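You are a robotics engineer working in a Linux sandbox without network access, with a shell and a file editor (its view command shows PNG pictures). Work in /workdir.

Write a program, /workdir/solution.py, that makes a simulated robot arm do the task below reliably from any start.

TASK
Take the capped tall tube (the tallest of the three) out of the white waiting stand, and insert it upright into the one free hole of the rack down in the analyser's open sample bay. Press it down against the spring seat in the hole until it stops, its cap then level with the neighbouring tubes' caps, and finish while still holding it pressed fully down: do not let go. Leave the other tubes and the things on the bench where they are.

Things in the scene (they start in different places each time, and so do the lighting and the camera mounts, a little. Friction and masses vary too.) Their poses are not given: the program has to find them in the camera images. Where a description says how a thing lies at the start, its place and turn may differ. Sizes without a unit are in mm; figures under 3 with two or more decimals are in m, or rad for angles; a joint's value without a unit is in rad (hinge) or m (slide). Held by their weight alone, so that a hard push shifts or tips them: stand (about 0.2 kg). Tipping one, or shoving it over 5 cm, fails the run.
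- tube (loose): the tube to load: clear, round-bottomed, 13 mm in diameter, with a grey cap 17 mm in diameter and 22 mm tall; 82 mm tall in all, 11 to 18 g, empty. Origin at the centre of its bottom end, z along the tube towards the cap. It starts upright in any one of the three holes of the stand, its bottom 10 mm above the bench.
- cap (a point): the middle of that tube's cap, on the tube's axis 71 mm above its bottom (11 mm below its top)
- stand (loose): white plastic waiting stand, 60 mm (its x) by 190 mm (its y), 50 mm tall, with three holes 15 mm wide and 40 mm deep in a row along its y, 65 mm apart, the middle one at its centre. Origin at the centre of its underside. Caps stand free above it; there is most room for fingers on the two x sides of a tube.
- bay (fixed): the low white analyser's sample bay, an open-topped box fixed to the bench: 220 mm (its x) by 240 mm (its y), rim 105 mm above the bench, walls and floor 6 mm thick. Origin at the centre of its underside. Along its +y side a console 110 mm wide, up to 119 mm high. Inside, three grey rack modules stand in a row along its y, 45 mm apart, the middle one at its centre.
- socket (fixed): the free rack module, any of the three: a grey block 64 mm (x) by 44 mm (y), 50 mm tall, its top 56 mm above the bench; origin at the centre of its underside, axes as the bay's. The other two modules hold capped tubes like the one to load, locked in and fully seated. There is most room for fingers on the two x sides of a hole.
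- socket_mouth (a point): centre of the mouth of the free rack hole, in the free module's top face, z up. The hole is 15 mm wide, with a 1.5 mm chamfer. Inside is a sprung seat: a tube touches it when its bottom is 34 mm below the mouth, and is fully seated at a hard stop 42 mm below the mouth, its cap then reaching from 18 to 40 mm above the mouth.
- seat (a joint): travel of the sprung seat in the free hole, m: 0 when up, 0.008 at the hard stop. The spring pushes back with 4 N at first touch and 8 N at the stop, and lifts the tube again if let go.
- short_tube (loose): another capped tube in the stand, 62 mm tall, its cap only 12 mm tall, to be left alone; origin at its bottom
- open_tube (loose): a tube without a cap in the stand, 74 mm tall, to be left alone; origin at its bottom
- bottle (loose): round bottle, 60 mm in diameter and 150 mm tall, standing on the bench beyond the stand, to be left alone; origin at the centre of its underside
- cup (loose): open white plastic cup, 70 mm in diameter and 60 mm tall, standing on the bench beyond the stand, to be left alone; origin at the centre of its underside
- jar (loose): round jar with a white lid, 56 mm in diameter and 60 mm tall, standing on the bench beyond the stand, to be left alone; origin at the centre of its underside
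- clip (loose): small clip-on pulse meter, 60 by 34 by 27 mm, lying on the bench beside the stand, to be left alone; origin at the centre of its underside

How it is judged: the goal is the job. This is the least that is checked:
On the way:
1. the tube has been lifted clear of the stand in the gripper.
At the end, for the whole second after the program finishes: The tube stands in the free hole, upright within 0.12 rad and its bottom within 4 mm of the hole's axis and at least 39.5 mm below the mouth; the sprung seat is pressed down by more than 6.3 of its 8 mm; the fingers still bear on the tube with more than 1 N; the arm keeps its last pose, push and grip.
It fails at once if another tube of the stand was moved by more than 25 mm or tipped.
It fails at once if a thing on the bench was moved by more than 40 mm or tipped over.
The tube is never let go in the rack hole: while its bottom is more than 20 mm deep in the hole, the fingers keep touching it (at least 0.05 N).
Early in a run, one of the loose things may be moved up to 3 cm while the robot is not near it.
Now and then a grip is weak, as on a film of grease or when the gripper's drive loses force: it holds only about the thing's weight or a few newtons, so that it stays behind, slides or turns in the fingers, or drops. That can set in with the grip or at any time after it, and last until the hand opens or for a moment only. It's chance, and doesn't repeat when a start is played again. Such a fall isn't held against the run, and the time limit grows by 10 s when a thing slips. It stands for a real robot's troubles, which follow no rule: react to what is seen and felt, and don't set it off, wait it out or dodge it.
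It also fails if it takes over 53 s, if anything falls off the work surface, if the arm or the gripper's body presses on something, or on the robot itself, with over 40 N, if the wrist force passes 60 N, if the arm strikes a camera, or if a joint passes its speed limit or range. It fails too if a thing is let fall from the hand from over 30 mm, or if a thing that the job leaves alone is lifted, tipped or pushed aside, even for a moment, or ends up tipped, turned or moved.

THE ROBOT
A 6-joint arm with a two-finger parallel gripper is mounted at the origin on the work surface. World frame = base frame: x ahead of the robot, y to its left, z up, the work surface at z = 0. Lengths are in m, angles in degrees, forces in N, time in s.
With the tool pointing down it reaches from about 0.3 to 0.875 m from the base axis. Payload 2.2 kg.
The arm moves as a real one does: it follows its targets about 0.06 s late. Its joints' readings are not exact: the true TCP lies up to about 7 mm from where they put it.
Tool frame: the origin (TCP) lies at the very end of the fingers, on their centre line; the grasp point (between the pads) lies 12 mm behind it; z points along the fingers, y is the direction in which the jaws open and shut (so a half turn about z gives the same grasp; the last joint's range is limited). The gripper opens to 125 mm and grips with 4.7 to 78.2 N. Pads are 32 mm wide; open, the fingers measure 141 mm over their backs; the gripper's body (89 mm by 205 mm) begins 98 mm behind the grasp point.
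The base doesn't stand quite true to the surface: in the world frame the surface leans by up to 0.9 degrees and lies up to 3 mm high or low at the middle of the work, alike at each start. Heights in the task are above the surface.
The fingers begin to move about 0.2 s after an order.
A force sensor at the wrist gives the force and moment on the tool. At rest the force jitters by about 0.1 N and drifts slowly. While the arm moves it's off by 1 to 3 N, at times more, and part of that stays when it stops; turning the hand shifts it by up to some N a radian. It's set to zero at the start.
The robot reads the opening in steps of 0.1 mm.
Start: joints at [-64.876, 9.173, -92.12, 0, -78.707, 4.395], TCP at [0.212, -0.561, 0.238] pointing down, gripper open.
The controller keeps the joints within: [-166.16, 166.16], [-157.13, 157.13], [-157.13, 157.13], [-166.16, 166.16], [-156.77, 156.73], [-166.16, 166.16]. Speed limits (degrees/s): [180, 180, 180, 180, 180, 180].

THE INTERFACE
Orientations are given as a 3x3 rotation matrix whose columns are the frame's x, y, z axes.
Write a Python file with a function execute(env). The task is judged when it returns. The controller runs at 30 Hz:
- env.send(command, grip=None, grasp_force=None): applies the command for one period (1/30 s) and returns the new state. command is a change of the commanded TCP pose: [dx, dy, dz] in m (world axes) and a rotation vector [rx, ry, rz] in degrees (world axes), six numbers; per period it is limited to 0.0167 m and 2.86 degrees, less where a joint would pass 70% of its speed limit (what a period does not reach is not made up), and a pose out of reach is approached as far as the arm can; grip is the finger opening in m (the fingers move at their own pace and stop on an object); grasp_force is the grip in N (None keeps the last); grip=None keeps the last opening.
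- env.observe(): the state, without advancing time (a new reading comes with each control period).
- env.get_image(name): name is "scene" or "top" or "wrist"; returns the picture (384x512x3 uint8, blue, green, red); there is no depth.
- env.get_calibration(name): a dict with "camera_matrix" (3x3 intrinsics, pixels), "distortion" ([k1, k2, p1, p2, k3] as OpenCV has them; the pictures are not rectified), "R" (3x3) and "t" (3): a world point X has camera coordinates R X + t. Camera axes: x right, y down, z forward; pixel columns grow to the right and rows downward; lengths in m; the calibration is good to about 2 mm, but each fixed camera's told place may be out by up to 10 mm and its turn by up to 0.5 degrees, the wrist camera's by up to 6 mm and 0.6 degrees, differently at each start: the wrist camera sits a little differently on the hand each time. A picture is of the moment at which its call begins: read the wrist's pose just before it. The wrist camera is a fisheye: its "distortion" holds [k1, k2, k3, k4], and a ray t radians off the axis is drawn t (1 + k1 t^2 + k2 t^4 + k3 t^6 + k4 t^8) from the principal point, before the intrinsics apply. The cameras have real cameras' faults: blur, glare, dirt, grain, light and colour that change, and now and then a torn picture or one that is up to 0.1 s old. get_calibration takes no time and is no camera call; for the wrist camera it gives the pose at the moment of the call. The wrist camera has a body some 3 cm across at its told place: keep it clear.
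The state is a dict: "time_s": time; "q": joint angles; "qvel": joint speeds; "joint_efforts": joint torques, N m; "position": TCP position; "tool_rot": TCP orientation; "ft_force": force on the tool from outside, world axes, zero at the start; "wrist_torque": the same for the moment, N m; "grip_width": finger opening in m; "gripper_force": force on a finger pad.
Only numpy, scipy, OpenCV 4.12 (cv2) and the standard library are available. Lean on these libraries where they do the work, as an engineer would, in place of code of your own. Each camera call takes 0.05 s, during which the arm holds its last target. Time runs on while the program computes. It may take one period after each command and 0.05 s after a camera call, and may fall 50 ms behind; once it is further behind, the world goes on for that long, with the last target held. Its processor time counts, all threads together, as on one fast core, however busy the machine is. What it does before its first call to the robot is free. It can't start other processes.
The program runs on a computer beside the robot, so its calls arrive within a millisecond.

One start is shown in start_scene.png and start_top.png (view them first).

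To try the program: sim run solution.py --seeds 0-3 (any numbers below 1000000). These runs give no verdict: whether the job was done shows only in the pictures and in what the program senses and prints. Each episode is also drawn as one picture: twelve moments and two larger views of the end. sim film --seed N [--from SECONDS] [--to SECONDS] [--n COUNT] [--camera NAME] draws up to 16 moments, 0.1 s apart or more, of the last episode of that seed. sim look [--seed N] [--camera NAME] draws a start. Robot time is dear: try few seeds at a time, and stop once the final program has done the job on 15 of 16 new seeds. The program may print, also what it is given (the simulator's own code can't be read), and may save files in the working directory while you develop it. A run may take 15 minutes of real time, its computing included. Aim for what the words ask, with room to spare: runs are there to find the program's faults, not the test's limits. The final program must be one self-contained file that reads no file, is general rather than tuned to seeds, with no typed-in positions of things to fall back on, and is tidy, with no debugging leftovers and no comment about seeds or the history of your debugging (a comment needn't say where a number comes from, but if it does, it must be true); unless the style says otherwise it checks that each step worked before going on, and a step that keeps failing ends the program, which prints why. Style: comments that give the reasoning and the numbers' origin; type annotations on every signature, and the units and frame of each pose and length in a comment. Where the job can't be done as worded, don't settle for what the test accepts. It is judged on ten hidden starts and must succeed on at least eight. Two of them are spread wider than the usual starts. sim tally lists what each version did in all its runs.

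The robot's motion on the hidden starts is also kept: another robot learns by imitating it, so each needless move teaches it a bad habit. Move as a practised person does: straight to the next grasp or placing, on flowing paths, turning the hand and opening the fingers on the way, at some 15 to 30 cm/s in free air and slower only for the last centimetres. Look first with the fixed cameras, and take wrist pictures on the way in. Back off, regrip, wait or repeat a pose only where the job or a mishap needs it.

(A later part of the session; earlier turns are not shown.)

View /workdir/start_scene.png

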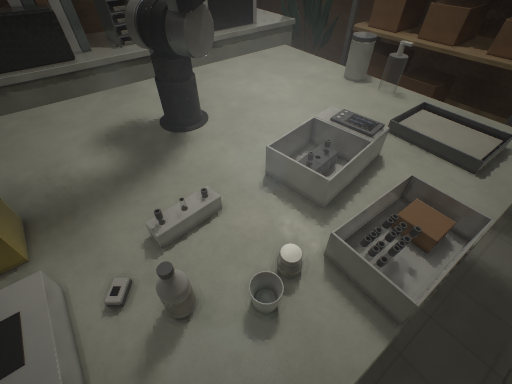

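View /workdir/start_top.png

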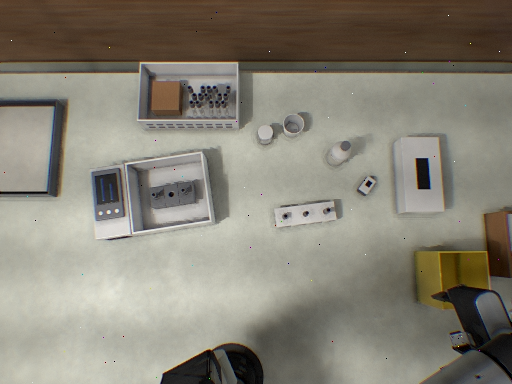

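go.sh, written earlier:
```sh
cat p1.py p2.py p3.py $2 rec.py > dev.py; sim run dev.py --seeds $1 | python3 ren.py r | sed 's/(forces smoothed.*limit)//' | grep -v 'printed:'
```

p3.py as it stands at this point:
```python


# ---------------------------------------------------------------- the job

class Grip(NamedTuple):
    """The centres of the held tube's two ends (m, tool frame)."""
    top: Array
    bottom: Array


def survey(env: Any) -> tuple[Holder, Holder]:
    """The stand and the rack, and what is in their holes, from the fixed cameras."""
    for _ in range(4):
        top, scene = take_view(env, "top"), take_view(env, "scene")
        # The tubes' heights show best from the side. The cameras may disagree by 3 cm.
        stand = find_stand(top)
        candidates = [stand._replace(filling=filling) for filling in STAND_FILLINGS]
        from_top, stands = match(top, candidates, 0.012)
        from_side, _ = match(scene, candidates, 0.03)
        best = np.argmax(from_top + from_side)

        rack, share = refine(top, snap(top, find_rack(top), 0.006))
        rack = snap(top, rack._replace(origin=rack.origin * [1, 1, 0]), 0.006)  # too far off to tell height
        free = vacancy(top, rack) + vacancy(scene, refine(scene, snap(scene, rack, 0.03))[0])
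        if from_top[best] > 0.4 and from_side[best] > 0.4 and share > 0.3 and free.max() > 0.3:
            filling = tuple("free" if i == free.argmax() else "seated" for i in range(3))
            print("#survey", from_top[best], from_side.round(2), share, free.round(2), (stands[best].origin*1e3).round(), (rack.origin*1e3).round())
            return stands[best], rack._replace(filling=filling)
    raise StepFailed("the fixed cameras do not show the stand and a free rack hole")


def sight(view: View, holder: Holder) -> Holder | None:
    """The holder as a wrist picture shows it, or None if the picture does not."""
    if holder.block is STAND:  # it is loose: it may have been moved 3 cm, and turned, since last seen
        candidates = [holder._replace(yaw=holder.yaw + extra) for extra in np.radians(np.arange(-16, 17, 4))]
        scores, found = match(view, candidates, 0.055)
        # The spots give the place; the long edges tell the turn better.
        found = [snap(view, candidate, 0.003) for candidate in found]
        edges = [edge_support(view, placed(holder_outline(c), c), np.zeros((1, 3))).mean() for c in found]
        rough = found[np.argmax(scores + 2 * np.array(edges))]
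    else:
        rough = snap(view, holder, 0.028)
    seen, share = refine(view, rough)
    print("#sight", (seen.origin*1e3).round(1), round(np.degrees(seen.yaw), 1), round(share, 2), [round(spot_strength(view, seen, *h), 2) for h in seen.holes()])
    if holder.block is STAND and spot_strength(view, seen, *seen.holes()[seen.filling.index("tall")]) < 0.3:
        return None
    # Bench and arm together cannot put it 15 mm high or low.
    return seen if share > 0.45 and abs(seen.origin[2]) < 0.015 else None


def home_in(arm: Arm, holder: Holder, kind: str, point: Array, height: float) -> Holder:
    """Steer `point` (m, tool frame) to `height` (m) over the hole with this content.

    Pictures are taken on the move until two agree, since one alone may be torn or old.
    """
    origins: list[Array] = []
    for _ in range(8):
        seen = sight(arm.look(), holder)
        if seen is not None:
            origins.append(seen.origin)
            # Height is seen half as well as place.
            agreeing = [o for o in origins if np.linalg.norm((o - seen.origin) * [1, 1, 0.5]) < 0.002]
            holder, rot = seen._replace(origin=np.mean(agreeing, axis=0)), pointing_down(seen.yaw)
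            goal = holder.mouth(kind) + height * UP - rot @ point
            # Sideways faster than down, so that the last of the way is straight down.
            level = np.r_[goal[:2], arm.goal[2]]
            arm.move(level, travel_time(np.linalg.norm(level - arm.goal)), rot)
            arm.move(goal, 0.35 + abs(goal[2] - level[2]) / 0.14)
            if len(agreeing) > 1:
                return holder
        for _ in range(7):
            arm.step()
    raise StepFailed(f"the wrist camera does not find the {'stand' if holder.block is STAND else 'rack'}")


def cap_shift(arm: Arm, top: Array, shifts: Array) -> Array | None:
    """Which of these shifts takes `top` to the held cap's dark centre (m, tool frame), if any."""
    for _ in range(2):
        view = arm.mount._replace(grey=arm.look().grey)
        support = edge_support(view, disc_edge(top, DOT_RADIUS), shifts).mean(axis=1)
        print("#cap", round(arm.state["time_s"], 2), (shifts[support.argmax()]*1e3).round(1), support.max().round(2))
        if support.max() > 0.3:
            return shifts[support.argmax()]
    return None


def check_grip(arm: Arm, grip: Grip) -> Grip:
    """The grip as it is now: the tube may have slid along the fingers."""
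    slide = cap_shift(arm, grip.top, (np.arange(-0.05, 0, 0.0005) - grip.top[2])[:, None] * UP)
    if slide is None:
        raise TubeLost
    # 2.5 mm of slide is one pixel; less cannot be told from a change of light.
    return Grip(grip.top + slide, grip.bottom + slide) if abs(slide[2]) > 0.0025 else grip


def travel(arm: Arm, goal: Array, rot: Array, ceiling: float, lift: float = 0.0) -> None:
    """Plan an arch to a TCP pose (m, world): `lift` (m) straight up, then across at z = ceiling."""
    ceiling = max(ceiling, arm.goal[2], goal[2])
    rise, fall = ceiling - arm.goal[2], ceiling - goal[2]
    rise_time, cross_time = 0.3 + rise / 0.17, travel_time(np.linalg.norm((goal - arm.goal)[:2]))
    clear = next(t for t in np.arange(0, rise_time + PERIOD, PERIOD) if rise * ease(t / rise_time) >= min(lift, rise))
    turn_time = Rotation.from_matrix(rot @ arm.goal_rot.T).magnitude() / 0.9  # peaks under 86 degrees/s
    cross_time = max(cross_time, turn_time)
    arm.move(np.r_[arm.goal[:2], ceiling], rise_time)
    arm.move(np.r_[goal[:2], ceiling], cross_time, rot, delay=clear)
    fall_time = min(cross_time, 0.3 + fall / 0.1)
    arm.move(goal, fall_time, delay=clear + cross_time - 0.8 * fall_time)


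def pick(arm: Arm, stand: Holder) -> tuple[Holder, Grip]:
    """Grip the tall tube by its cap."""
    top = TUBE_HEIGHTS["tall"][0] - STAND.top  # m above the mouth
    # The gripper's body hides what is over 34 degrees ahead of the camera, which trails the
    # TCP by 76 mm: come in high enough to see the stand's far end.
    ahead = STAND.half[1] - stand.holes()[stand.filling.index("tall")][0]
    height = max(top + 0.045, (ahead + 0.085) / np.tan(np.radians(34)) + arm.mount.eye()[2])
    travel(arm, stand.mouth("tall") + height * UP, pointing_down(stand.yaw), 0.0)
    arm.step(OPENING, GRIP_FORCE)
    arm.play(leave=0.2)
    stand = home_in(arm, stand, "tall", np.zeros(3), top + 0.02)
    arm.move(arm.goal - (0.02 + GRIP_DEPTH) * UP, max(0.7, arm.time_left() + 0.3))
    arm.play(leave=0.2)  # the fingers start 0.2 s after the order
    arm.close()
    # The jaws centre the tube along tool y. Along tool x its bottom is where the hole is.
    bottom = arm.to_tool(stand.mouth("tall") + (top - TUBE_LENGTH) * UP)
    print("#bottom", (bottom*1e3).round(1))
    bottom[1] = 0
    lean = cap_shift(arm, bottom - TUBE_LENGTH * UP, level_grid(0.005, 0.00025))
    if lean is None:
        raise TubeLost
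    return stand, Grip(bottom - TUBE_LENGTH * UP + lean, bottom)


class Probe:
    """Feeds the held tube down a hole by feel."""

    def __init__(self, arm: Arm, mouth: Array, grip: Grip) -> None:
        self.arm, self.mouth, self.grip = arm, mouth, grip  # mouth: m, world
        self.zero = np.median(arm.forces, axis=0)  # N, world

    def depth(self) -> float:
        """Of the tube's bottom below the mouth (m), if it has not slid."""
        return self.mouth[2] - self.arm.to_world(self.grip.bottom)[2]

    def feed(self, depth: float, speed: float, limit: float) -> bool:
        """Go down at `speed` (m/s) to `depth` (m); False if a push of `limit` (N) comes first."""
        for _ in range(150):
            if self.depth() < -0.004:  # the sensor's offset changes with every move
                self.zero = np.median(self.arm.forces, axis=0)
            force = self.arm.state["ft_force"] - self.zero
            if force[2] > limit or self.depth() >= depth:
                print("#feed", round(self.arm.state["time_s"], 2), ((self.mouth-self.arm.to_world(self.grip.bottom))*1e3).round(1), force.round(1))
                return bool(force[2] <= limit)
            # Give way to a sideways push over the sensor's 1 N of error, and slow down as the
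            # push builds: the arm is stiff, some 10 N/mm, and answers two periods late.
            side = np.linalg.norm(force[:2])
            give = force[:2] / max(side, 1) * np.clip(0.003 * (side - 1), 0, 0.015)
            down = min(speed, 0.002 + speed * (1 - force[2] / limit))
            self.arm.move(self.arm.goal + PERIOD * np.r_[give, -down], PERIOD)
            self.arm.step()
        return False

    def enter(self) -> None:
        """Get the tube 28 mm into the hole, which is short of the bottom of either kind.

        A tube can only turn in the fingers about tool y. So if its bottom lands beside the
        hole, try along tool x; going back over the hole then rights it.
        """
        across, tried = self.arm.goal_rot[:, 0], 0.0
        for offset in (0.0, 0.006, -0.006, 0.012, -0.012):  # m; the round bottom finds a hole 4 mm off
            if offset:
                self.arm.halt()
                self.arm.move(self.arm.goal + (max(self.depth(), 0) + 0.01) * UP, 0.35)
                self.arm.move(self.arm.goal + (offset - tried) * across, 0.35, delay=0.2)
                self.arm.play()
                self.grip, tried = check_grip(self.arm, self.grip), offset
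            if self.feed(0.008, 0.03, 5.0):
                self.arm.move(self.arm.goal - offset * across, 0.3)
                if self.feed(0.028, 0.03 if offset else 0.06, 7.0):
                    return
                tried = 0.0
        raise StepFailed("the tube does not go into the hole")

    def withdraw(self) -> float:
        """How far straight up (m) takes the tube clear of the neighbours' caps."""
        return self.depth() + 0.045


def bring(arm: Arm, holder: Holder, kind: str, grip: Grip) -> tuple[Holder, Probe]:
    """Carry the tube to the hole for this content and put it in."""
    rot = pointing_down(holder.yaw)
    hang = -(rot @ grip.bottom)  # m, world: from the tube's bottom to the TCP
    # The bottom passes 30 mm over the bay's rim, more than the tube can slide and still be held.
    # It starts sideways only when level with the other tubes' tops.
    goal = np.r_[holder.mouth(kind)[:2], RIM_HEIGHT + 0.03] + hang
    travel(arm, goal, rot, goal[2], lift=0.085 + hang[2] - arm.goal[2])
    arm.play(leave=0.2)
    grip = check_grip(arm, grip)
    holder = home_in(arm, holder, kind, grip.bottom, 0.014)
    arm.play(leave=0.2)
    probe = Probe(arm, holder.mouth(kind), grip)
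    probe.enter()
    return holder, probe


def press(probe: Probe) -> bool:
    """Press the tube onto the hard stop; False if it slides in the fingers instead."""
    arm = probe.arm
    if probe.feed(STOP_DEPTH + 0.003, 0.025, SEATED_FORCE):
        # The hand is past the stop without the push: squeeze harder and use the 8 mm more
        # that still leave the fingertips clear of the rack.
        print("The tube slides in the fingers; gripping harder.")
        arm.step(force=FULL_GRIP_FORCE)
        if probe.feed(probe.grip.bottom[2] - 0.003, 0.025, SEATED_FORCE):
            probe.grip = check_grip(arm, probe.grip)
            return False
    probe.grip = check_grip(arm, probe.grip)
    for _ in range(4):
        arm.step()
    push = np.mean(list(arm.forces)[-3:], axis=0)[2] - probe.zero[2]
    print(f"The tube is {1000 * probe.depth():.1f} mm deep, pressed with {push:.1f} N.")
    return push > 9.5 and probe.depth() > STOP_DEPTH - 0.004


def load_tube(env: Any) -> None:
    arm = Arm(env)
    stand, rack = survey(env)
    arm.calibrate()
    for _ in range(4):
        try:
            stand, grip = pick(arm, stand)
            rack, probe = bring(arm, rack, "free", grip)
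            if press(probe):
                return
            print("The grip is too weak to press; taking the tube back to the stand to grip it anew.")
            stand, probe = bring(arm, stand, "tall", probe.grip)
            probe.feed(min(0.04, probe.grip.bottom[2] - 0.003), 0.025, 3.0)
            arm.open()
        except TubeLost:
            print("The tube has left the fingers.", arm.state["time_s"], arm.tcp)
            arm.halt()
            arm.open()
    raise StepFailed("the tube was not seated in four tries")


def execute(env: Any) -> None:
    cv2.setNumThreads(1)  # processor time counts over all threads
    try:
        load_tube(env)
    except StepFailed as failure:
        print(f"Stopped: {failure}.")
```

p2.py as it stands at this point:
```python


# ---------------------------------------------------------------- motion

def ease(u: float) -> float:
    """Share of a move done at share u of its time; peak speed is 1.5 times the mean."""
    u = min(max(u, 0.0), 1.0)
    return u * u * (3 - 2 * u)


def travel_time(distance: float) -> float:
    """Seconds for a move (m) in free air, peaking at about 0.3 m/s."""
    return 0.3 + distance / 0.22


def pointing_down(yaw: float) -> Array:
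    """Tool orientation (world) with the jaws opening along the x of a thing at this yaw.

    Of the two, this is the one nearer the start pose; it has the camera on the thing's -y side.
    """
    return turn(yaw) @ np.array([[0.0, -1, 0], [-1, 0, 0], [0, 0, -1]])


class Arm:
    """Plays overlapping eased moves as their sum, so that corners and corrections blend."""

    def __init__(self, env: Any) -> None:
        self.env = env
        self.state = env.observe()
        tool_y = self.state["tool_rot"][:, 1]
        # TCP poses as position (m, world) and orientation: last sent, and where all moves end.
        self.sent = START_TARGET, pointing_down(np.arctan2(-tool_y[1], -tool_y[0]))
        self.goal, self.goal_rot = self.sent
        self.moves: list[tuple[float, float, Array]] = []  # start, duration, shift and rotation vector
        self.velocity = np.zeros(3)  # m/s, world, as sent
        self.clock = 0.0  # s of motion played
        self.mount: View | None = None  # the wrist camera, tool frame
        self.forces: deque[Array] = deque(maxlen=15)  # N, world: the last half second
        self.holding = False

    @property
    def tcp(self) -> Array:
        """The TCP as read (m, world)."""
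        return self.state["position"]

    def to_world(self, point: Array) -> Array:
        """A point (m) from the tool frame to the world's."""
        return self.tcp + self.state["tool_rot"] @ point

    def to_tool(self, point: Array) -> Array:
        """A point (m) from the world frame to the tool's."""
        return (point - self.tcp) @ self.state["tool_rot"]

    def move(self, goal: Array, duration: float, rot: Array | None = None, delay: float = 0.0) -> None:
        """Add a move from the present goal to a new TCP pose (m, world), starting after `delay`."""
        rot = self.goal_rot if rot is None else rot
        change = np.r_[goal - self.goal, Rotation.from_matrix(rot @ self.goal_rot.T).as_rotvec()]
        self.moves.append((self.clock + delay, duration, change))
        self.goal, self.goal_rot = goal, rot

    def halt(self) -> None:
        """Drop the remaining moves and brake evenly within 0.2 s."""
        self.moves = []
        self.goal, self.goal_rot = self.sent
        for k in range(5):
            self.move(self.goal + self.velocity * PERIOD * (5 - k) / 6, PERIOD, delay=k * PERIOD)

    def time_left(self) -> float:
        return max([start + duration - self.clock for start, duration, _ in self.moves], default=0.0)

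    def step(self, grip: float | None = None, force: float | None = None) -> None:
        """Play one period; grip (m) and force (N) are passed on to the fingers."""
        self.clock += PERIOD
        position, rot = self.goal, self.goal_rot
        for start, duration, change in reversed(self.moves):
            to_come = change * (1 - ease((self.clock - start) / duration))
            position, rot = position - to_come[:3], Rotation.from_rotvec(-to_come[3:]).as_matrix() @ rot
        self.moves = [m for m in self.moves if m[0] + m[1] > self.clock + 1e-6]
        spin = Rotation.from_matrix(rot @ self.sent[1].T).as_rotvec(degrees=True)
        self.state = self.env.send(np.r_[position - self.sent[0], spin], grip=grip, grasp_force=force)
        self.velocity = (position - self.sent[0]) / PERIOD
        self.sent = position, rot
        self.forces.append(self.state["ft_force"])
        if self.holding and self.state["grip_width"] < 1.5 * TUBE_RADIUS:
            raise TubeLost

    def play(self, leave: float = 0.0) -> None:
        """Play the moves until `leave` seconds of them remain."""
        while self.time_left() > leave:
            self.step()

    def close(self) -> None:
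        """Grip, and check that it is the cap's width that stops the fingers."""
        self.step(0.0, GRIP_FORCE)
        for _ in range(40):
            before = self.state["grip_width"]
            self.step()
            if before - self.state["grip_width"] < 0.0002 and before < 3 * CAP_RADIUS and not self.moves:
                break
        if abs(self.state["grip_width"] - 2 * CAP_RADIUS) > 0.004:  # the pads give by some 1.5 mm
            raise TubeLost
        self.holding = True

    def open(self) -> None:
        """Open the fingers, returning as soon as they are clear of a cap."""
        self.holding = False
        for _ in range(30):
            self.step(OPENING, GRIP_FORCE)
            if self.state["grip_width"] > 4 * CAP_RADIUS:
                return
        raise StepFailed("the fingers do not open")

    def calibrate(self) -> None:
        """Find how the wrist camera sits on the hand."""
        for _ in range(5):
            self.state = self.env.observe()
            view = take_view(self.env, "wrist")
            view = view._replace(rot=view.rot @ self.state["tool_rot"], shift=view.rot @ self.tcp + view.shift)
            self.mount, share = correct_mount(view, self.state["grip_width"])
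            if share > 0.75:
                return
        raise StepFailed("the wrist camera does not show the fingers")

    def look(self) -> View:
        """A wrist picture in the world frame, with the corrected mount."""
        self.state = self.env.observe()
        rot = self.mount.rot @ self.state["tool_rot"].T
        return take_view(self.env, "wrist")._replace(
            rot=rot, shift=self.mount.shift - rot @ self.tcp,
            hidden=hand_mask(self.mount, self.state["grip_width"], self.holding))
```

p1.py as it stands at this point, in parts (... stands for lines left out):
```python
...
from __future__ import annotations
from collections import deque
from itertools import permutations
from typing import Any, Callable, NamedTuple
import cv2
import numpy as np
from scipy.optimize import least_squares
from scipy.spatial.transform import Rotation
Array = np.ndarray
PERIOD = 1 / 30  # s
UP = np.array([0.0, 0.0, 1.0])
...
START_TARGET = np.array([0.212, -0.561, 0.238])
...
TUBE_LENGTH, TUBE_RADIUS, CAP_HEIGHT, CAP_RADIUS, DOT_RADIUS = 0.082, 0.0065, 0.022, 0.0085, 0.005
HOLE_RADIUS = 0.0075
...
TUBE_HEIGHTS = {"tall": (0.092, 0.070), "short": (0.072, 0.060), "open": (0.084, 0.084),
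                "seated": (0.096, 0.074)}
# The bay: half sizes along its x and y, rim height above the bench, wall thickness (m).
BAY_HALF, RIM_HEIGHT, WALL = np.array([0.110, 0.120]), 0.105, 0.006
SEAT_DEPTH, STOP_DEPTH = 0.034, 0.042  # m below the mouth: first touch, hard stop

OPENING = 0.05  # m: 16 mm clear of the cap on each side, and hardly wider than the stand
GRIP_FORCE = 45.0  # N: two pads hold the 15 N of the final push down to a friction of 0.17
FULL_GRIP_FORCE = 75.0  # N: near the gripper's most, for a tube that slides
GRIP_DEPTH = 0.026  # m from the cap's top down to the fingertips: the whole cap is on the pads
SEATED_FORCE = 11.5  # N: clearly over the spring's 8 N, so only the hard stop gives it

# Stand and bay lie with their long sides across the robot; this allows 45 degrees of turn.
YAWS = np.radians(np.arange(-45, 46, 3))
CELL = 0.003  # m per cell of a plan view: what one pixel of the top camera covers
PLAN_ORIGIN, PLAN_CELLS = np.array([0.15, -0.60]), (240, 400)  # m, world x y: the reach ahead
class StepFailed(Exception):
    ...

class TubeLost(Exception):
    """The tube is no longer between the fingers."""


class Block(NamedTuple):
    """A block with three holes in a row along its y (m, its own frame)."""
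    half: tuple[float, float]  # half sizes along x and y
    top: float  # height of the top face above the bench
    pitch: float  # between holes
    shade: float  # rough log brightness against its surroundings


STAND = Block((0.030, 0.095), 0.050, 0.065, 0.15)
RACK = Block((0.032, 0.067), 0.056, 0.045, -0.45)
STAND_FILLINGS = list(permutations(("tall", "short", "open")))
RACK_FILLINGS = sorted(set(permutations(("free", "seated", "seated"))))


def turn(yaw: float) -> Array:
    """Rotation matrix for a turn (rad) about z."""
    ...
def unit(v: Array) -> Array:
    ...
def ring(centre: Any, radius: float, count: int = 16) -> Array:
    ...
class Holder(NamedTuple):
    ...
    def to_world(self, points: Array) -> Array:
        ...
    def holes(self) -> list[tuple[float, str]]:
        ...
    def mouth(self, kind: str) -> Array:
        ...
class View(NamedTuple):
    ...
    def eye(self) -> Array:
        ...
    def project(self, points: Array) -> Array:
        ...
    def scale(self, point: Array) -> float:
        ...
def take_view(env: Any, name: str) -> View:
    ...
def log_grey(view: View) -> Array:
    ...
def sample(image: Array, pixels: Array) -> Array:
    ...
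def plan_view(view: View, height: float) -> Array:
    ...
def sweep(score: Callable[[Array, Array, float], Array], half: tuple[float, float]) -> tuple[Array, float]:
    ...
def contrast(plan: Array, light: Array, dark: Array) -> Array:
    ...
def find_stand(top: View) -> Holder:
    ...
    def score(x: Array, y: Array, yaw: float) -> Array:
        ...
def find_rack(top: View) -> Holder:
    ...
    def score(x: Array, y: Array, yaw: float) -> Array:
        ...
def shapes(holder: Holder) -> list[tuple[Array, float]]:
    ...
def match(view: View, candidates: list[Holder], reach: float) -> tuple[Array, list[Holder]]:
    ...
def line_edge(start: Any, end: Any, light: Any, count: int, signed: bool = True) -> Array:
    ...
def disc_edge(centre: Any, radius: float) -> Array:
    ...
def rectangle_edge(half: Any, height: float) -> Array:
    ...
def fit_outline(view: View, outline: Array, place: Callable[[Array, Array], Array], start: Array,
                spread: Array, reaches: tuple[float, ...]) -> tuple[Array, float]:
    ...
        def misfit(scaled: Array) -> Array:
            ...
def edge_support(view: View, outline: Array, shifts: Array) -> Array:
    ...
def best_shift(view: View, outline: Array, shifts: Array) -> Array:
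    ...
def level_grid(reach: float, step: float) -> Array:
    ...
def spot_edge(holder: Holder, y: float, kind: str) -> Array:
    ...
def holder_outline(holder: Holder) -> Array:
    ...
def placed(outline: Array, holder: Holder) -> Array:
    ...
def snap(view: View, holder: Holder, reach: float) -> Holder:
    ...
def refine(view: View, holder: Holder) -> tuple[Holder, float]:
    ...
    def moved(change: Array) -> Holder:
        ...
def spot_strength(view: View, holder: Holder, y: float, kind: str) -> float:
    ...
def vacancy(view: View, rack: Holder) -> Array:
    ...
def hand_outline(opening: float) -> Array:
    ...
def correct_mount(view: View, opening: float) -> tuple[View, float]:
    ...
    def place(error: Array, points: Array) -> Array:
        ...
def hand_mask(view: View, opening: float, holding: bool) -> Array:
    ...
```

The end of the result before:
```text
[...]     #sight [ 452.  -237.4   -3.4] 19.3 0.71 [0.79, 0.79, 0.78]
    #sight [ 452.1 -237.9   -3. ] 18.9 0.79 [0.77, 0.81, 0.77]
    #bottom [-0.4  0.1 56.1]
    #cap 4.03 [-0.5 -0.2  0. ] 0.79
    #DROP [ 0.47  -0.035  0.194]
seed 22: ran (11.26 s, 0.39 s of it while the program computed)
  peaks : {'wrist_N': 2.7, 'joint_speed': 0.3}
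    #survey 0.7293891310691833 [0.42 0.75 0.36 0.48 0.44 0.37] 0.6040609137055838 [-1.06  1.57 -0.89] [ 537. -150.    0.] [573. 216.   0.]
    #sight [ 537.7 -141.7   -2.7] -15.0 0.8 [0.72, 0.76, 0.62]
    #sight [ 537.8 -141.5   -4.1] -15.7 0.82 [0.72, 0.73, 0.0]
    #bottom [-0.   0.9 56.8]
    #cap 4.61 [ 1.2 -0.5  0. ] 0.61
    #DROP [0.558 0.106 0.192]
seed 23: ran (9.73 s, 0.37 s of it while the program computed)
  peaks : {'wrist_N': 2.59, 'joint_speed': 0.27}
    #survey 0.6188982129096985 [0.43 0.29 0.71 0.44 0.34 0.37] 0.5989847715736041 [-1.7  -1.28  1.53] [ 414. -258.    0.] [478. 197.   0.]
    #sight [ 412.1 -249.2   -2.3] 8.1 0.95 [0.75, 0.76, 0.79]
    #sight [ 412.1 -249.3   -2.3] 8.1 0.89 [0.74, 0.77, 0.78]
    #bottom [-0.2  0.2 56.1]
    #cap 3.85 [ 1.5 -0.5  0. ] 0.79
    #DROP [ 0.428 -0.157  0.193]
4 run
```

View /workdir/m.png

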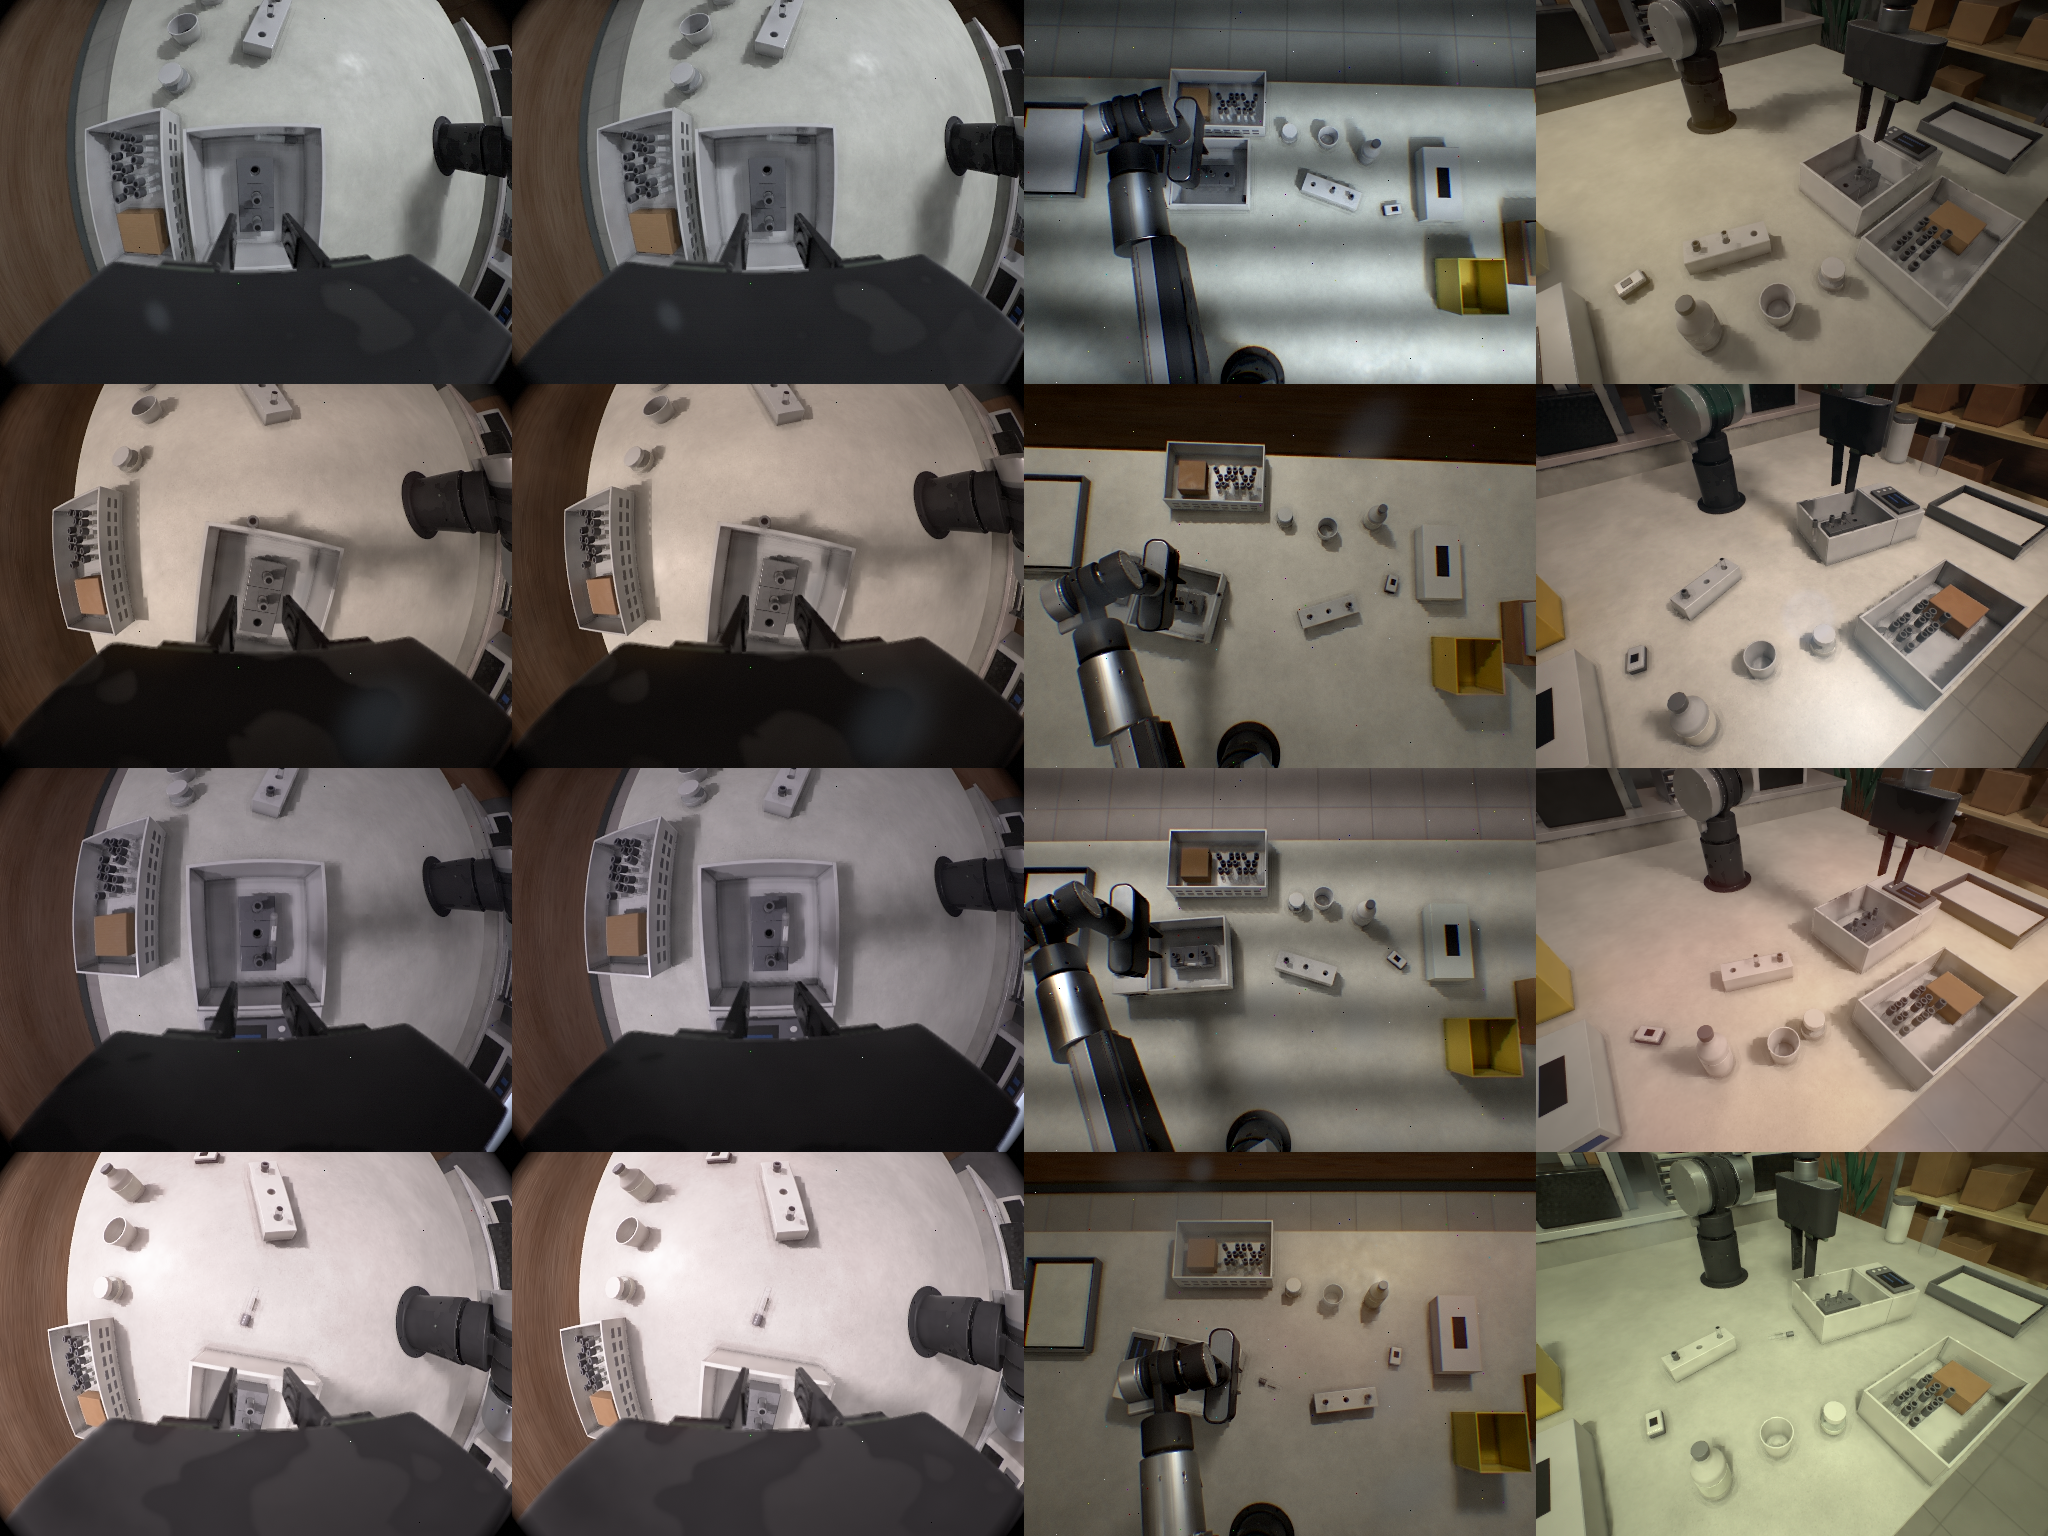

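```bash
cd /workdir; python3 - <<'E'
s=open('p3.py').read()
head=s[:s.index('def home_in')]
travel=s[s.index('def travel('):s.index('def pick(')]
body='''def hand_over(holder: Holder) -> Array:
    """Tool orientation (world) for working at a holder: jaws along its x, where there is room.

    The last joint stands at about 100 degrees plus the bearing less the yaw, and ends at 166:
    in the far corner the hand stays a little askew, which a round tube does not mind.
    """
    bearing = np.arctan2(holder.origin[1], holder.origin[0])
    return pointing_down(max(holder.yaw, bearing - np.radians(58)))


class Job:
    """The steps of the job, and what is known about the scene."""

    def __init__(self, env: Any) -> None:
        self.arm = Arm(env)
        self.holders = dict(zip((STAND, RACK), survey(env)))
        self.arm.calibrate()
        self.grip = Grip(-GRIP_DEPTH * UP, (TUBE_LENGTH - GRIP_DEPTH) * UP)
        self.zero = np.zeros(3)  # N, world: the wrist's reading out of contact

    def mouth(self, block: Block) -> Array:
        """Centre (m, world) of the mouth of the tube's hole in this block."""
        return self.holders[block].mouth(block.place)

    def depth(self, block: Block) -> float:
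        """Of the held tube's bottom below that mouth (m)."""
        return self.mouth(block)[2] - self.arm.to_world(self.grip.bottom)[2]

    def home_in(self, block: Block, point: Array, height: float) -> None:
        """Steer `point` (m, tool frame) to `height` (m) over the tube's hole.

        Pictures are taken on the move until two agree, since one alone may be torn or old.
        """
        arm, origins = self.arm, []
        for _ in range(8):
            seen = sight(arm.look(), self.holders[block])
            if seen is not None:
                origins.append(seen.origin)
                # Within 2 mm sideways, or 4 mm in height, which is seen less well.
                agreeing = [o for o in origins if np.linalg.norm((o - seen.origin) * [1, 1, 0.5]) < 0.002]
                self.holders[block] = seen._replace(origin=np.mean(agreeing, axis=0))
                rot = hand_over(seen)
                goal = self.mouth(block) + height * UP - rot @ point
                # Sideways sooner than down, so that the last of the way is straight down.
                level = np.r_[goal[:2], arm.goal[2]]
                arm.move(level, travel_time(np.linalg.norm(level - arm.goal)), rot)
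                arm.move(goal, 0.35 + abs(goal[2] - level[2]) / 0.14)
                if len(agreeing) > 1:
                    return
            for _ in range(7):
                arm.step()
        raise StepFailed(f"the wrist camera does not find the {block.name}")

    def cap_shift(self, top: Array, shifts: Array) -> Array | None:
        """Which of these shifts takes `top` to the cap's dark centre (m, tool frame), if any."""
        for _ in range(2):
            view = self.arm.mount._replace(grey=self.arm.look().grey)
            support = edge_support(view, disc_edge(top, DOT_RADIUS), shifts).mean(axis=1)
            print("#cap", round(self.arm.state["time_s"], 2), (shifts[support.argmax()]*1e3).round(1), support.max().round(2))
            if support.max() > 0.33:  # measured: 0.6 to 0.85 on the cap, up to 0.25 without it
                return shifts[support.argmax()]
        return None

    def check_grip(self) -> None:
        """See how far the tube has slid along the fingers."""
        top, bottom = self.grip
        slide = self.cap_shift(top, (np.arange(-0.05, 0, 0.0005) - top[2])[:, None] * UP)
        if slide is None:
            if self.arm.weak():  # with firm fingers at the cap's width, it is the picture that is bad
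                raise TubeLost
        elif abs(slide[2]) > 0.0025:  # one pixel; less cannot be told from a change of light
            self.grip = Grip(top + slide, bottom + slide)

    def approach(self) -> None:
        """Come to the tall tube in the stand."""
        arm, stand = self.arm, self.holders[STAND]
        # The gripper's body hides what is over 34 degrees ahead of the camera, which trails the
        # TCP by 76 mm: come in high enough to see the stand's far end.
        ahead = STAND.half[1] - stand.holes()[stand.filling.index(STAND.place)][0]
        height = max(STAND.proud + 0.045, (ahead + 0.085) / np.tan(np.radians(34)) + arm.mount.eye()[2])
        arm.travel(self.mouth(STAND) + height * UP, hand_over(stand))
        arm.step(OPENING, GRIP_FORCE)
        arm.play(leave=0.2)
        self.home_in(STAND, np.zeros(3), STAND.proud + 0.02)

    def grasp(self, block: Block) -> None:
        """From above it, grip the cap of the tube standing in this block."""
        arm = self.arm
        top = self.mouth(block) + block.proud * UP
        goal = top - GRIP_DEPTH * UP
        arm.move(goal, max(0.35 + np.linalg.norm(goal - arm.goal) / 0.14, arm.time_left() + 0.3))
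        arm.play(leave=0.2)  # the fingers start 0.2 s after the order
        arm.close()
        # The jaws centre the tube along tool y. Along tool x its bottom is where the hole is.
        bottom = arm.to_tool(top - TUBE_LENGTH * UP) * [1, 0, 1]
        lean = self.cap_shift(bottom - TUBE_LENGTH * UP, level_grid(0.005, 0.00025))
        if lean is None:
            raise TubeLost
        self.grip = Grip(bottom - TUBE_LENGTH * UP + lean, bottom)
        self.zero = np.median(arm.forces, axis=0)

    def carry(self, block: Block) -> None:
        """Plan the way out of the tube's hole and over to its hole in this block."""
        arm, rot = self.arm, hand_over(self.holders[block])
        hang = -(rot @ self.grip.bottom)  # m, world: from the tube's bottom to the TCP
        # The bottom passes 30 mm over the bay's rim, more than the tube can slide and still be held.
        # It starts sideways only when about level with the other tubes' tops.
        arm.travel(np.r_[self.mouth(block)[:2], RIM_HEIGHT + 0.03] + hang, rot, lift=0.085 + hang[2] - arm.goal[2])

    def feed(self, block: Block, depth: float, speed: float, limit: float) -> bool:
        """Go down at `speed` (m/s) to `depth` (m); False if a push of `limit` (N) comes first."""
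        arm = self.arm
        depth = min(depth, self.grip.bottom[2] - 0.005)  # the fingertips stay 5 mm over the block
        for _ in range(150):
            if self.depth(block) < -0.004:  # the sensor's offset changes with every move
                self.zero = np.median(arm.forces, axis=0)
            force = arm.state["ft_force"] - self.zero
            if force[2] > limit or self.depth(block) >= depth:
                print("#feed", round(arm.state["time_s"], 2), ((self.mouth(block)-arm.to_world(self.grip.bottom))*1e3).round(1), force.round(1))
                return bool(force[2] <= limit)
            # Give way to a sideways push over the sensor's 1 N of error, and slow down as the
            # push builds: the arm is stiff, some 10 N/mm, and answers two periods late.
            side = np.linalg.norm(force[:2])
            give = force[:2] / max(side, 1) * np.clip(0.003 * (side - 1), 0, 0.015)
            down = min(speed, 0.002 + speed * (1 - force[2] / limit))
            arm.move(arm.goal + PERIOD * np.r_[give, -down], PERIOD)
            arm.step()
        raise StepFailed(f"the tube makes no headway in the {block.name}")

    def insert(self, block: Block) -> None:
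        """Get the tube 24 mm into the hole, which is well short of the seat.

        A tube can only turn in the fingers about tool y. So if its bottom lands beside the
        hole, try along tool x; going back over the hole then rights it.
        """
        arm = self.arm
        arm.play(leave=0.2)
        across, over_hole = arm.goal_rot[:, 0], arm.goal
        for offset in (0.0, 0.006, -0.006, 0.012, -0.012):  # m: steps of less than the hole's radius
            if offset:
                arm.halt()
                arm.move(arm.goal + (max(self.depth(block), 0) + 0.01) * UP, 0.4)
                arm.move(np.r_[(over_hole + offset * across)[:2], arm.goal[2]], 0.35, delay=0.3)
                arm.play()
                self.check_grip()
            if self.feed(block, 0.008, 0.03, 5.0):
                arm.move(arm.goal - offset * across, 0.4)
                if self.feed(block, 0.024, 0.03 if offset else 0.05, 7.0):
                    return
        raise StepFailed(f"the tube does not go into the {block.name}")

    def load(self) -> bool:
        """Take the tube from the stand into the rack; False if the grip is felt to go weak."""
        arm = self.arm
        self.carry(RACK)
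        while self.depth(STAND) > 0.015:  # so far the lift can be stopped with the tube in its hole
            if arm.weak():
                return False
            arm.step()
        arm.play(leave=0.2)
        self.check_grip()
        self.home_in(RACK, self.grip.bottom, 0.014)
        self.insert(RACK)
        return True

    def press(self) -> bool:
        """Press the tube onto the hard stop; False if it slides in the fingers or jams instead."""
        if self.feed(RACK, np.inf, 0.03, 3.0):  # the spring's first touch is 4 N
            return False
        touch = self.depth(RACK)
        if self.feed(RACK, np.inf, 0.025, SEATED_FORCE):
            return False
        stroke = self.depth(RACK) - touch
        self.check_grip()
        for _ in range(4):
            self.arm.step()
        push = self.arm.state["ft_force"][2] - self.zero[2]
        print(f"Seat pressed by {1000 * stroke:.1f} mm with {push:.1f} N; "
              f"tube about {1000 * self.depth(RACK):.0f} mm deep.")
        # A jam would give the push without the seat's stroke. The depth rests on two heights
        # from the camera, so it is only a rough check.
        return push > SEATED_FORCE - 2 and stroke > 0.005 and self.depth(RACK) > STOP_DEPTH - 0.007

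    def put_back(self) -> None:
        """Stand the tube in the stand and open: it may not be let go in the rack."""
        arm = self.arm
        arm.halt()
        if self.nearest() is RACK:
            arm.play()
            self.check_grip()
            self.carry(STAND)
            arm.play(leave=0.2)
            self.check_grip()
            arm.move(self.mouth(STAND) + 0.014 * UP - arm.goal_rot @ self.grip.bottom, 0.9)
            self.insert(STAND)
        self.feed(STAND, TUBE_LENGTH - STAND.proud - 0.002, 0.04, 3.0)
        arm.open()

    def nearest(self) -> Block:
        """The block whose hole the hand is nearer to."""
        return min(self.holders, key=lambda block: np.linalg.norm((self.mouth(block) - self.arm.tcp)[:2]))

    def find_again(self) -> Block:
        """After losing the tube: the block in whose hole it stands, with the open hand above it."""
        arm = self.arm
        arm.halt()
        arm.open()
        block = self.nearest()
        top = self.mouth(block) + block.proud * UP
        if np.linalg.norm((top - arm.goal)[:2]) < 0.04:  # from farther off it cannot have landed in the hole
            arm.travel(top + 0.025 * UP, hand_over(self.holders[block]), lift=np.inf)
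            arm.play()
            if self.cap_shift(arm.to_tool(top), level_grid(0.004, 0.0005)) is not None:
                return block
        raise StepFailed("the tube fell from the fingers and stands in neither hole")

    def run(self) -> None:
        self.approach()
        source = STAND
        for _ in range(4):
            try:
                self.grasp(source)
                if (source is RACK or self.load()) and self.press():
                    print("Done: holding the tube on the hard stop.")
                    return
                print("The grip does not hold; gripping anew in the stand.")
                self.put_back()
                source = STAND
            except TubeLost:
                print("The tube has left the fingers; looking for it.")
                source = self.find_again()
        raise StepFailed("the tube was not seated in four grips")


def execute(env: Any) -> None:
    cv2.setNumThreads(1)  # processor time counts over all threads
    try:
        Job(env).run()
    except StepFailed as failure:
        print(f"Stopped: {failure}.")
'''
open('p3.py','w').write(head+body)
s=open('p2.py').read()
s=s.replace('''    def halt(''','''    def travel(self, goal: Array, rot: Array, lift: float = 0.0) -> None:
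        """Plan a way to a TCP pose (m, world) that rises early and sinks late.

        The first `lift` (m) of a rise go straight up.
        """
        rise, fall = max(goal[2] - self.goal[2], 0), max(self.goal[2] - goal[2], 0)
        rise_time = 0.3 + rise / 0.17
        clear = next(t for t in np.arange(0, rise_time + PERIOD, PERIOD)
                     if rise * ease(t / rise_time) >= min(lift, rise))
        turn_time = Rotation.from_matrix(rot @ self.goal_rot.T).magnitude() / 0.9  # peaks under 86 degrees/s
        cross_time = max(travel_time(np.linalg.norm((goal - self.goal)[:2])), turn_time)
        fall_time = 0.3 + fall / 0.1
        self.move(self.goal + rise * UP, rise_time)
        self.move(goal + fall * UP, cross_time, rot, delay=clear)
        self.move(goal, fall_time, delay=max(clear + cross_time - 0.8 * fall_time, 0))

    def halt(''')
s=s.replace('''    def close(''','''    def weak(self) -> bool:
        """Whether the pads press with far less than was asked."""
        return self.state["gripper_force"] < 0.15 * GRIP_FORCE

    def close(''')
open('p2.py','w').write(s)
s=open('p1.py').read()
s=s.replace('''    half: tuple[float, float]  # half sizes along x and y
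''','''    name: str
    half: tuple[float, float]  # half sizes along x and y
''').replace('''surroundings
''','''surroundings
    place: str  # what the tube's hole holds at the start
    proud: float  # height of the tube's top over the mouth when it stands there by itself
''').replace('Block((0.030, 0.095), 0.050, 0.065, 0.15)','Block("stand", (0.030, 0.095), 0.050, 0.065, 0.15, "tall", TUBE_LENGTH - 0.040)').replace('Block((0.032, 0.067), 0.056, 0.045, -0.45)','Block("rack", (0.032, 0.067), 0.056, 0.045, -0.45, "free", TUBE_LENGTH - SEAT_DEPTH)')
s=s.replace("FULL_GRIP_FORCE = 75.0  # N: near the gripper's most, for a tube that slides\n","")
open('p1.py','w').write(s)
E
bash go.sh 5-12 | grep -v drawn
```

```text
seed 5: ran (12.51 s, 0.38 s of it while the program computed)
  peaks : {'wrist_N': 12.49, 'joint_speed': 0.19}
    #survey 0.7335463166236877 [0.73 0.41 0.48 0.37 0.39 0.47] 0.6903553299492385 [ 1.54 -0.37 -0.56] [ 627. -201.    0.] [641. 269.   0.]
    #sight [ 628.1 -196.3   -9.5] 7.7 0.87 [0.81, 0.81, 0.0]
    #sight [ 627.9 -196.9   -8.1] 7.7 0.87 [0.81, 0.82, 0.0]
    #cap 4.86 [-1.  0.  0.] 0.77
    #cap 7.94 [0.  0.  0.6] 0.78
    #sight [632.  273.7  -1.9] -5.4 0.72 [0.18, 0.0, 0.0]
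    #sight [631.8 273.6  -2.6] -5.3 0.84 [0.46, 0.0, 0.0]
    #feed 9.56 [-0.5  0.1  8.3] [-0.  -0.2  0.2]
    #feed 9.93 [-0.4  0.1 25.3] [0.  0.3 0.2]
    #feed 10.32 [-0.4  0.1 38. ] [-0.6 -0.1  3.5]
    #feed 11.03 [-0.7 -0.1 46. ] [-2.3 -0.  11.7]
    #cap 11.03 [0.  0.  0.6] 0.81
    Seat pressed by 8.0 mm with 12.6 N; tube about 46 mm deep.
    Done: holding the tube on the hard stop.
seed 6: ran (11.53 s, 0.4 s of it while the program computed)
  peaks : {'wrist_N': 12.48, 'joint_speed': 0.26}
    #survey 0.7499203681945801 [0.48 0.42 0.73 0.51 0.46 0.42] 0.6548223350253807 [ 1.67 -1.36 -1.15] [ 636. -213.    0.] [614. 168.   0.]
    #sight [ 634.5 -206.5   -5.8] -11.5 0.65 [0.26, 0.78, 0.81]
    #sight [ 634.3 -206.5   -5.1] -11.7 0.68 [0.24, 0.76, 0.8]
    #cap 4.68 [ 0.2 -0.2  0. ] 0.66
    #cap 7.03 [0.  0.  0.2] 0.71
    #sight [611.5 172.5  -2.8] -2.7 0.79 [0.22, 0.0, 0.0]
    #sight [611.3 171.9  -2.8] -2.9 0.82 [0.61, 0.0, 0.0]
    #feed 8.68 [-0.5  0.1  8.6] [-0.1  0.1  0.3]
    #feed 9.02 [-0.3  0.1 24. ] [0.3 0.5 0.5]
    #feed 9.38 [-0.8  0.  35.1] [-0.5 -0.1  3.9]
    #feed 10.05 [-1.1  0.  42.7] [-2.1  0.2 11.9]
    #cap 10.05 [0.  0.  0.7] 0.67
    Seat pressed by 7.5 mm with 12.5 N; tube about 43 mm deep.
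    Done: holding the tube on the hard stop.
seed 7: ran (12.07 s, 0.38 s of it while the program computed)
  peaks : {'wrist_N': 12.64, 'joint_speed': 0.22}
    #survey 0.7944010496139526 [0.68 0.32 0.38 0.35 0.38 0.35] 0.6395939086294417 [-0.87 -0.71  1.59] [ 555. -330.    0.] [582. 133.   0.]
    #sight [ 554.7 -325.3   -1.9] 13.3 0.76 [0.76, 0.75, 0.0]
    #sight [ 553.3 -323.    -8.4] 12.4 0.85 [0.76, 0.76, 0.0]
    #sight [ 554.7 -325.7   -1.3] 12.6 0.78 [0.76, 0.74, 0.0]
    #cap 4.32 [ 0.5 -0.5  0. ] 0.72
    #cap 7.77 [-0.  -0.  -0.3] 0.71
    #sight [579.6 135.9  -3.1] -7.1 0.92 [0.72, 0.74, 0.41]
    #sight [579.6 135.9  -3.3] -7.0 0.95 [0.73, 0.76, 0.72]
    #feed 9.42 [-0.5  0.2  8.5] [-0.  -0.7  0.2]
    #feed 9.78 [-0.4  0.2 25.5] [ 0.  -0.4 -0.1]
    #feed 9.88 [-0.2  0.3 29.8] [-0.  -0.6  3.5]
    #feed 10.58 [-0.7  0.1 37.3] [-2.3 -0.3 12. ]
    #cap 10.58 [-0.  -0.  -0.3] 0.71
    Seat pressed by 7.5 mm with 12.7 N; tube about 37 mm deep.
    Done: holding the tube on the hard stop.
seed 8: ran (11.75 s, 0.37 s of it while the program computed)
  peaks : {'wrist_N': 12.91, 'joint_speed': 0.24}
    #survey 0.7625241279602051 [0.51 0.36 0.43 0.44 0.51 0.83] 0.5482233502538071 [-1.59 -1.56  1.65] [ 513. -258.    0.] [473. 236.   0.]
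    #sight [ 513.5 -247.1   -5.2] 4.7 0.89 [0.7, 0.79, 0.79]
    #sight [ 513.3 -247.1   -5.8] 4.6 0.88 [0.68, 0.77, 0.79]
    #cap 4.32 [-0.2 -0.2  0. ] 0.79
    #cap 7.3 [-0.  -0.  -0.7] 0.76
    #sight [469.2 239.9  -2.4] 9.2 0.73 [0.76, 0.78, 0.4]
    #sight [469.1 237.6  -1.6] 9.2 0.76 [0.79, 0.79, 0.74]
    #sight [469.2 237.6  -1.5] 9.1 0.8 [0.76, 0.77, 0.39]
    #feed 8.97 [-0.5  0.2  8.7] [ 0.5 -0.  -0. ]
    #feed 9.3 [-0.3  0.3 24.4] [0.2 0.2 0.1]
    #feed 9.63 [-0.6  0.1 35.1] [-0.2 -0.   3.1]
    #feed 10.27 [-1.  -0.1 43.3] [-2.1 -0.6 11.9]
    #cap 10.27 [0.  0.  0.8] 0.77
    Seat pressed by 8.2 mm with 12.7 N; tube about 43 mm deep.
    Done: holding the tube on the hard stop.
seed 9: ran (11.3 s, 0.33 s of it while the program computed)
  peaks : {'wrist_N': 12.27, 'joint_speed': 0.2}
    #survey 0.6475270986557007 [0.41 0.43 0.45 0.46 0.71 0.49] 0.766497461928934 [ 1.49 -0.85 -0.76] [ 621. -246.    0.] [618. 127.   0.]
    #sight [ 609.9 -246.5   -5.9] 9.6 0.79 [0.6, 0.58, 0.7]
    #sight [ 610.  -246.6   -5.4] 9.2 0.79 [0.57, 0.57, 0.69]
    #cap 4.48 [ 1.2 -0.2  0. ] 0.41
    #cap 6.83 [-0.  -0.  -0.3] 0.47
    #sight [605.  126.   -3.5] 8.7 0.8 [0.48, 0.0, 0.24]
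    #sight [605.1 126.   -4.1] 8.7 0.76 [0.64, 0.0, 0.0]
    #feed 8.48 [-0.5  0.1  8.6] [ 0.1 -0.2  0.4]
    #feed 8.85 [-0.3  0.2 25.5] [ 0.2 -0.2  0.1]
    #feed 9.12 [-0.7  0.2 34.1] [-0.7 -0.2  3.8]
    #feed 9.82 [-1.1  0.2 42.2] [-2.1 -0.2 11.8]
    #cap 9.82 [-0.  -0.  -0.3] 0.59
    Seat pressed by 8.1 mm with 12.6 N; tube about 42 mm deep.
    Done: holding the tube on the hard stop.
seed 10: ran (11.0 s, 0.33 s of it while the program computed)
  peaks : {'wrist_N': 13.02, 'joint_speed': 0.3}
    #survey 0.7376921772956848 [0.47 0.32 0.32 0.41 0.57 0.83] 0.6395939086294417 [-0.86  0.98 -0.87] [ 486. -333.    0.] [498. 110.   0.]
    #sight [ 489.7 -332.3   -6.3] -13.9 0.88 [0.77, 0.79, 0.79]
    #sight [ 489.6 -332.3   -5.7] -13.9 0.82 [0.78, 0.77, 0.77]
    #cap 3.98 [ 0.  -0.2  0. ] 0.81
    #cap 6.57 [0.  0.  0.3] 0.8
    #sight [499.5 109.1  -2.5] -9.2 0.89 [0.75, 0.78, 0.0]
    #sight [499.7 108.8  -2.6] -9.3 0.76 [0.76, 0.78, 0.0]
    #feed 8.18 [-0.5  0.2  8.5] [-0.   0.4  0.6]
    #feed 8.55 [-0.4  0.2 25.2] [0.2 0.1 0.1]
    #feed 8.88 [-0.8  0.2 35.7] [-0.8  0.1  4. ]
    #feed 9.52 [-1.2  0.1 43.4] [-2.1  0.3 12.7]
    #cap 9.52 [0.  0.  0.3] 0.82
    Seat pressed by 7.8 mm with 13.0 N; tube about 43 mm deep.
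    Done: holding the tube on the hard stop.
seed 11: ran (11.61 s, 0.34 s of it while the program computed)
  peaks : {'wrist_N': 12.17, 'joint_speed': 0.24}
    #survey 0.711342990398407 [0.39 0.5  0.49 0.43 0.76 0.54] 0.5736040609137056 [-1.29  1.46 -1.4 ] [ 531. -183.    0.] [484. 251.   0.]
    #sight [ 539.2 -177.7   -3.6] 2.5 0.69 [0.61, 0.76, 0.8]
    #sight [ 539.  -177.9   -3.4] 2.7 0.69 [0.57, 0.77, 0.79]
    #cap 4.39 [ 2.  -0.2  0. ] 0.82
    #cap 7.21 [-0.  -0.  -1.7] 0.78
    #sight [490.7 247.1  -1.5] -12.7 0.86 [0.66, 0.67, 0.0]
    #sight [490.5 247.   -2. ] -12.7 0.9 [0.7, 0.68, 0.0]
    #feed 8.82 [-0.6  0.2  8.4] [ 0.  -0.   0.4]
    #feed 9.19 [-0.4  0.3 25.2] [ 0.2 -0.2  0.6]
    #feed 9.46 [-0.8  0.2 33.4] [-0.5  0.2  4.2]
    #feed 10.12 [-1.1 -0.  41.2] [-2.1  0.2 11.8]
    #cap 10.12 [-0.  -0.  -1.2] 0.79
    Seat pressed by 7.7 mm with 12.5 N; tube about 41 mm deep.
    Done: holding the tube on the hard stop.
seed 12: ran (12.2 s, 0.37 s of it while the program computed)
  peaks : {'wrist_N': 12.29, 'joint_speed': 0.26}
    #survey 0.8106257915496826 [0.5  0.32 0.79 0.5  0.39 0.31] 0.5685279187817259 [-1.03 -1.52  1.33] [ 513. -156.    0.] [514. 330.   0.]
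    #sight [ 513.  -159.7   -3.5] 17.6 0.83 [0.79, 0.77, 0.84]
    #sight [ 513.3 -159.9   -3.3] 17.7 0.87 [0.78, 0.77, 0.83]
    #cap 4.45 [0.2 0.  0. ] 0.77
    #cap 7.73 [-0.  -0.  -0.2] 0.77
    #sight [508.7 316.6  -1.4] -8.5 0.89 [0.77, 0.78, 0.61]
    #sight [508.7 316.9  -1.4] -8.3 0.89 [0.79, 0.77, 0.65]
    #feed 9.35 [-0.5  0.2  8.3] [ 0.1 -0.   0.3]
    #feed 9.72 [-0.4  0.2 25.1] [ 0.4 -0.2  0.3]
    #feed 9.98 [-0.7  0.1 33.6] [-0.1  0.1  3.5]
    #feed 10.72 [-1.1 -0.3 41.8] [-2.  -0.6 12.2]
    #cap 10.72 [0.  0.  0.3] 0.78
    Seat pressed by 8.2 mm with 12.7 N; tube about 42 mm deep.
    Done: holding the tube on the hard stop.
8 run
```

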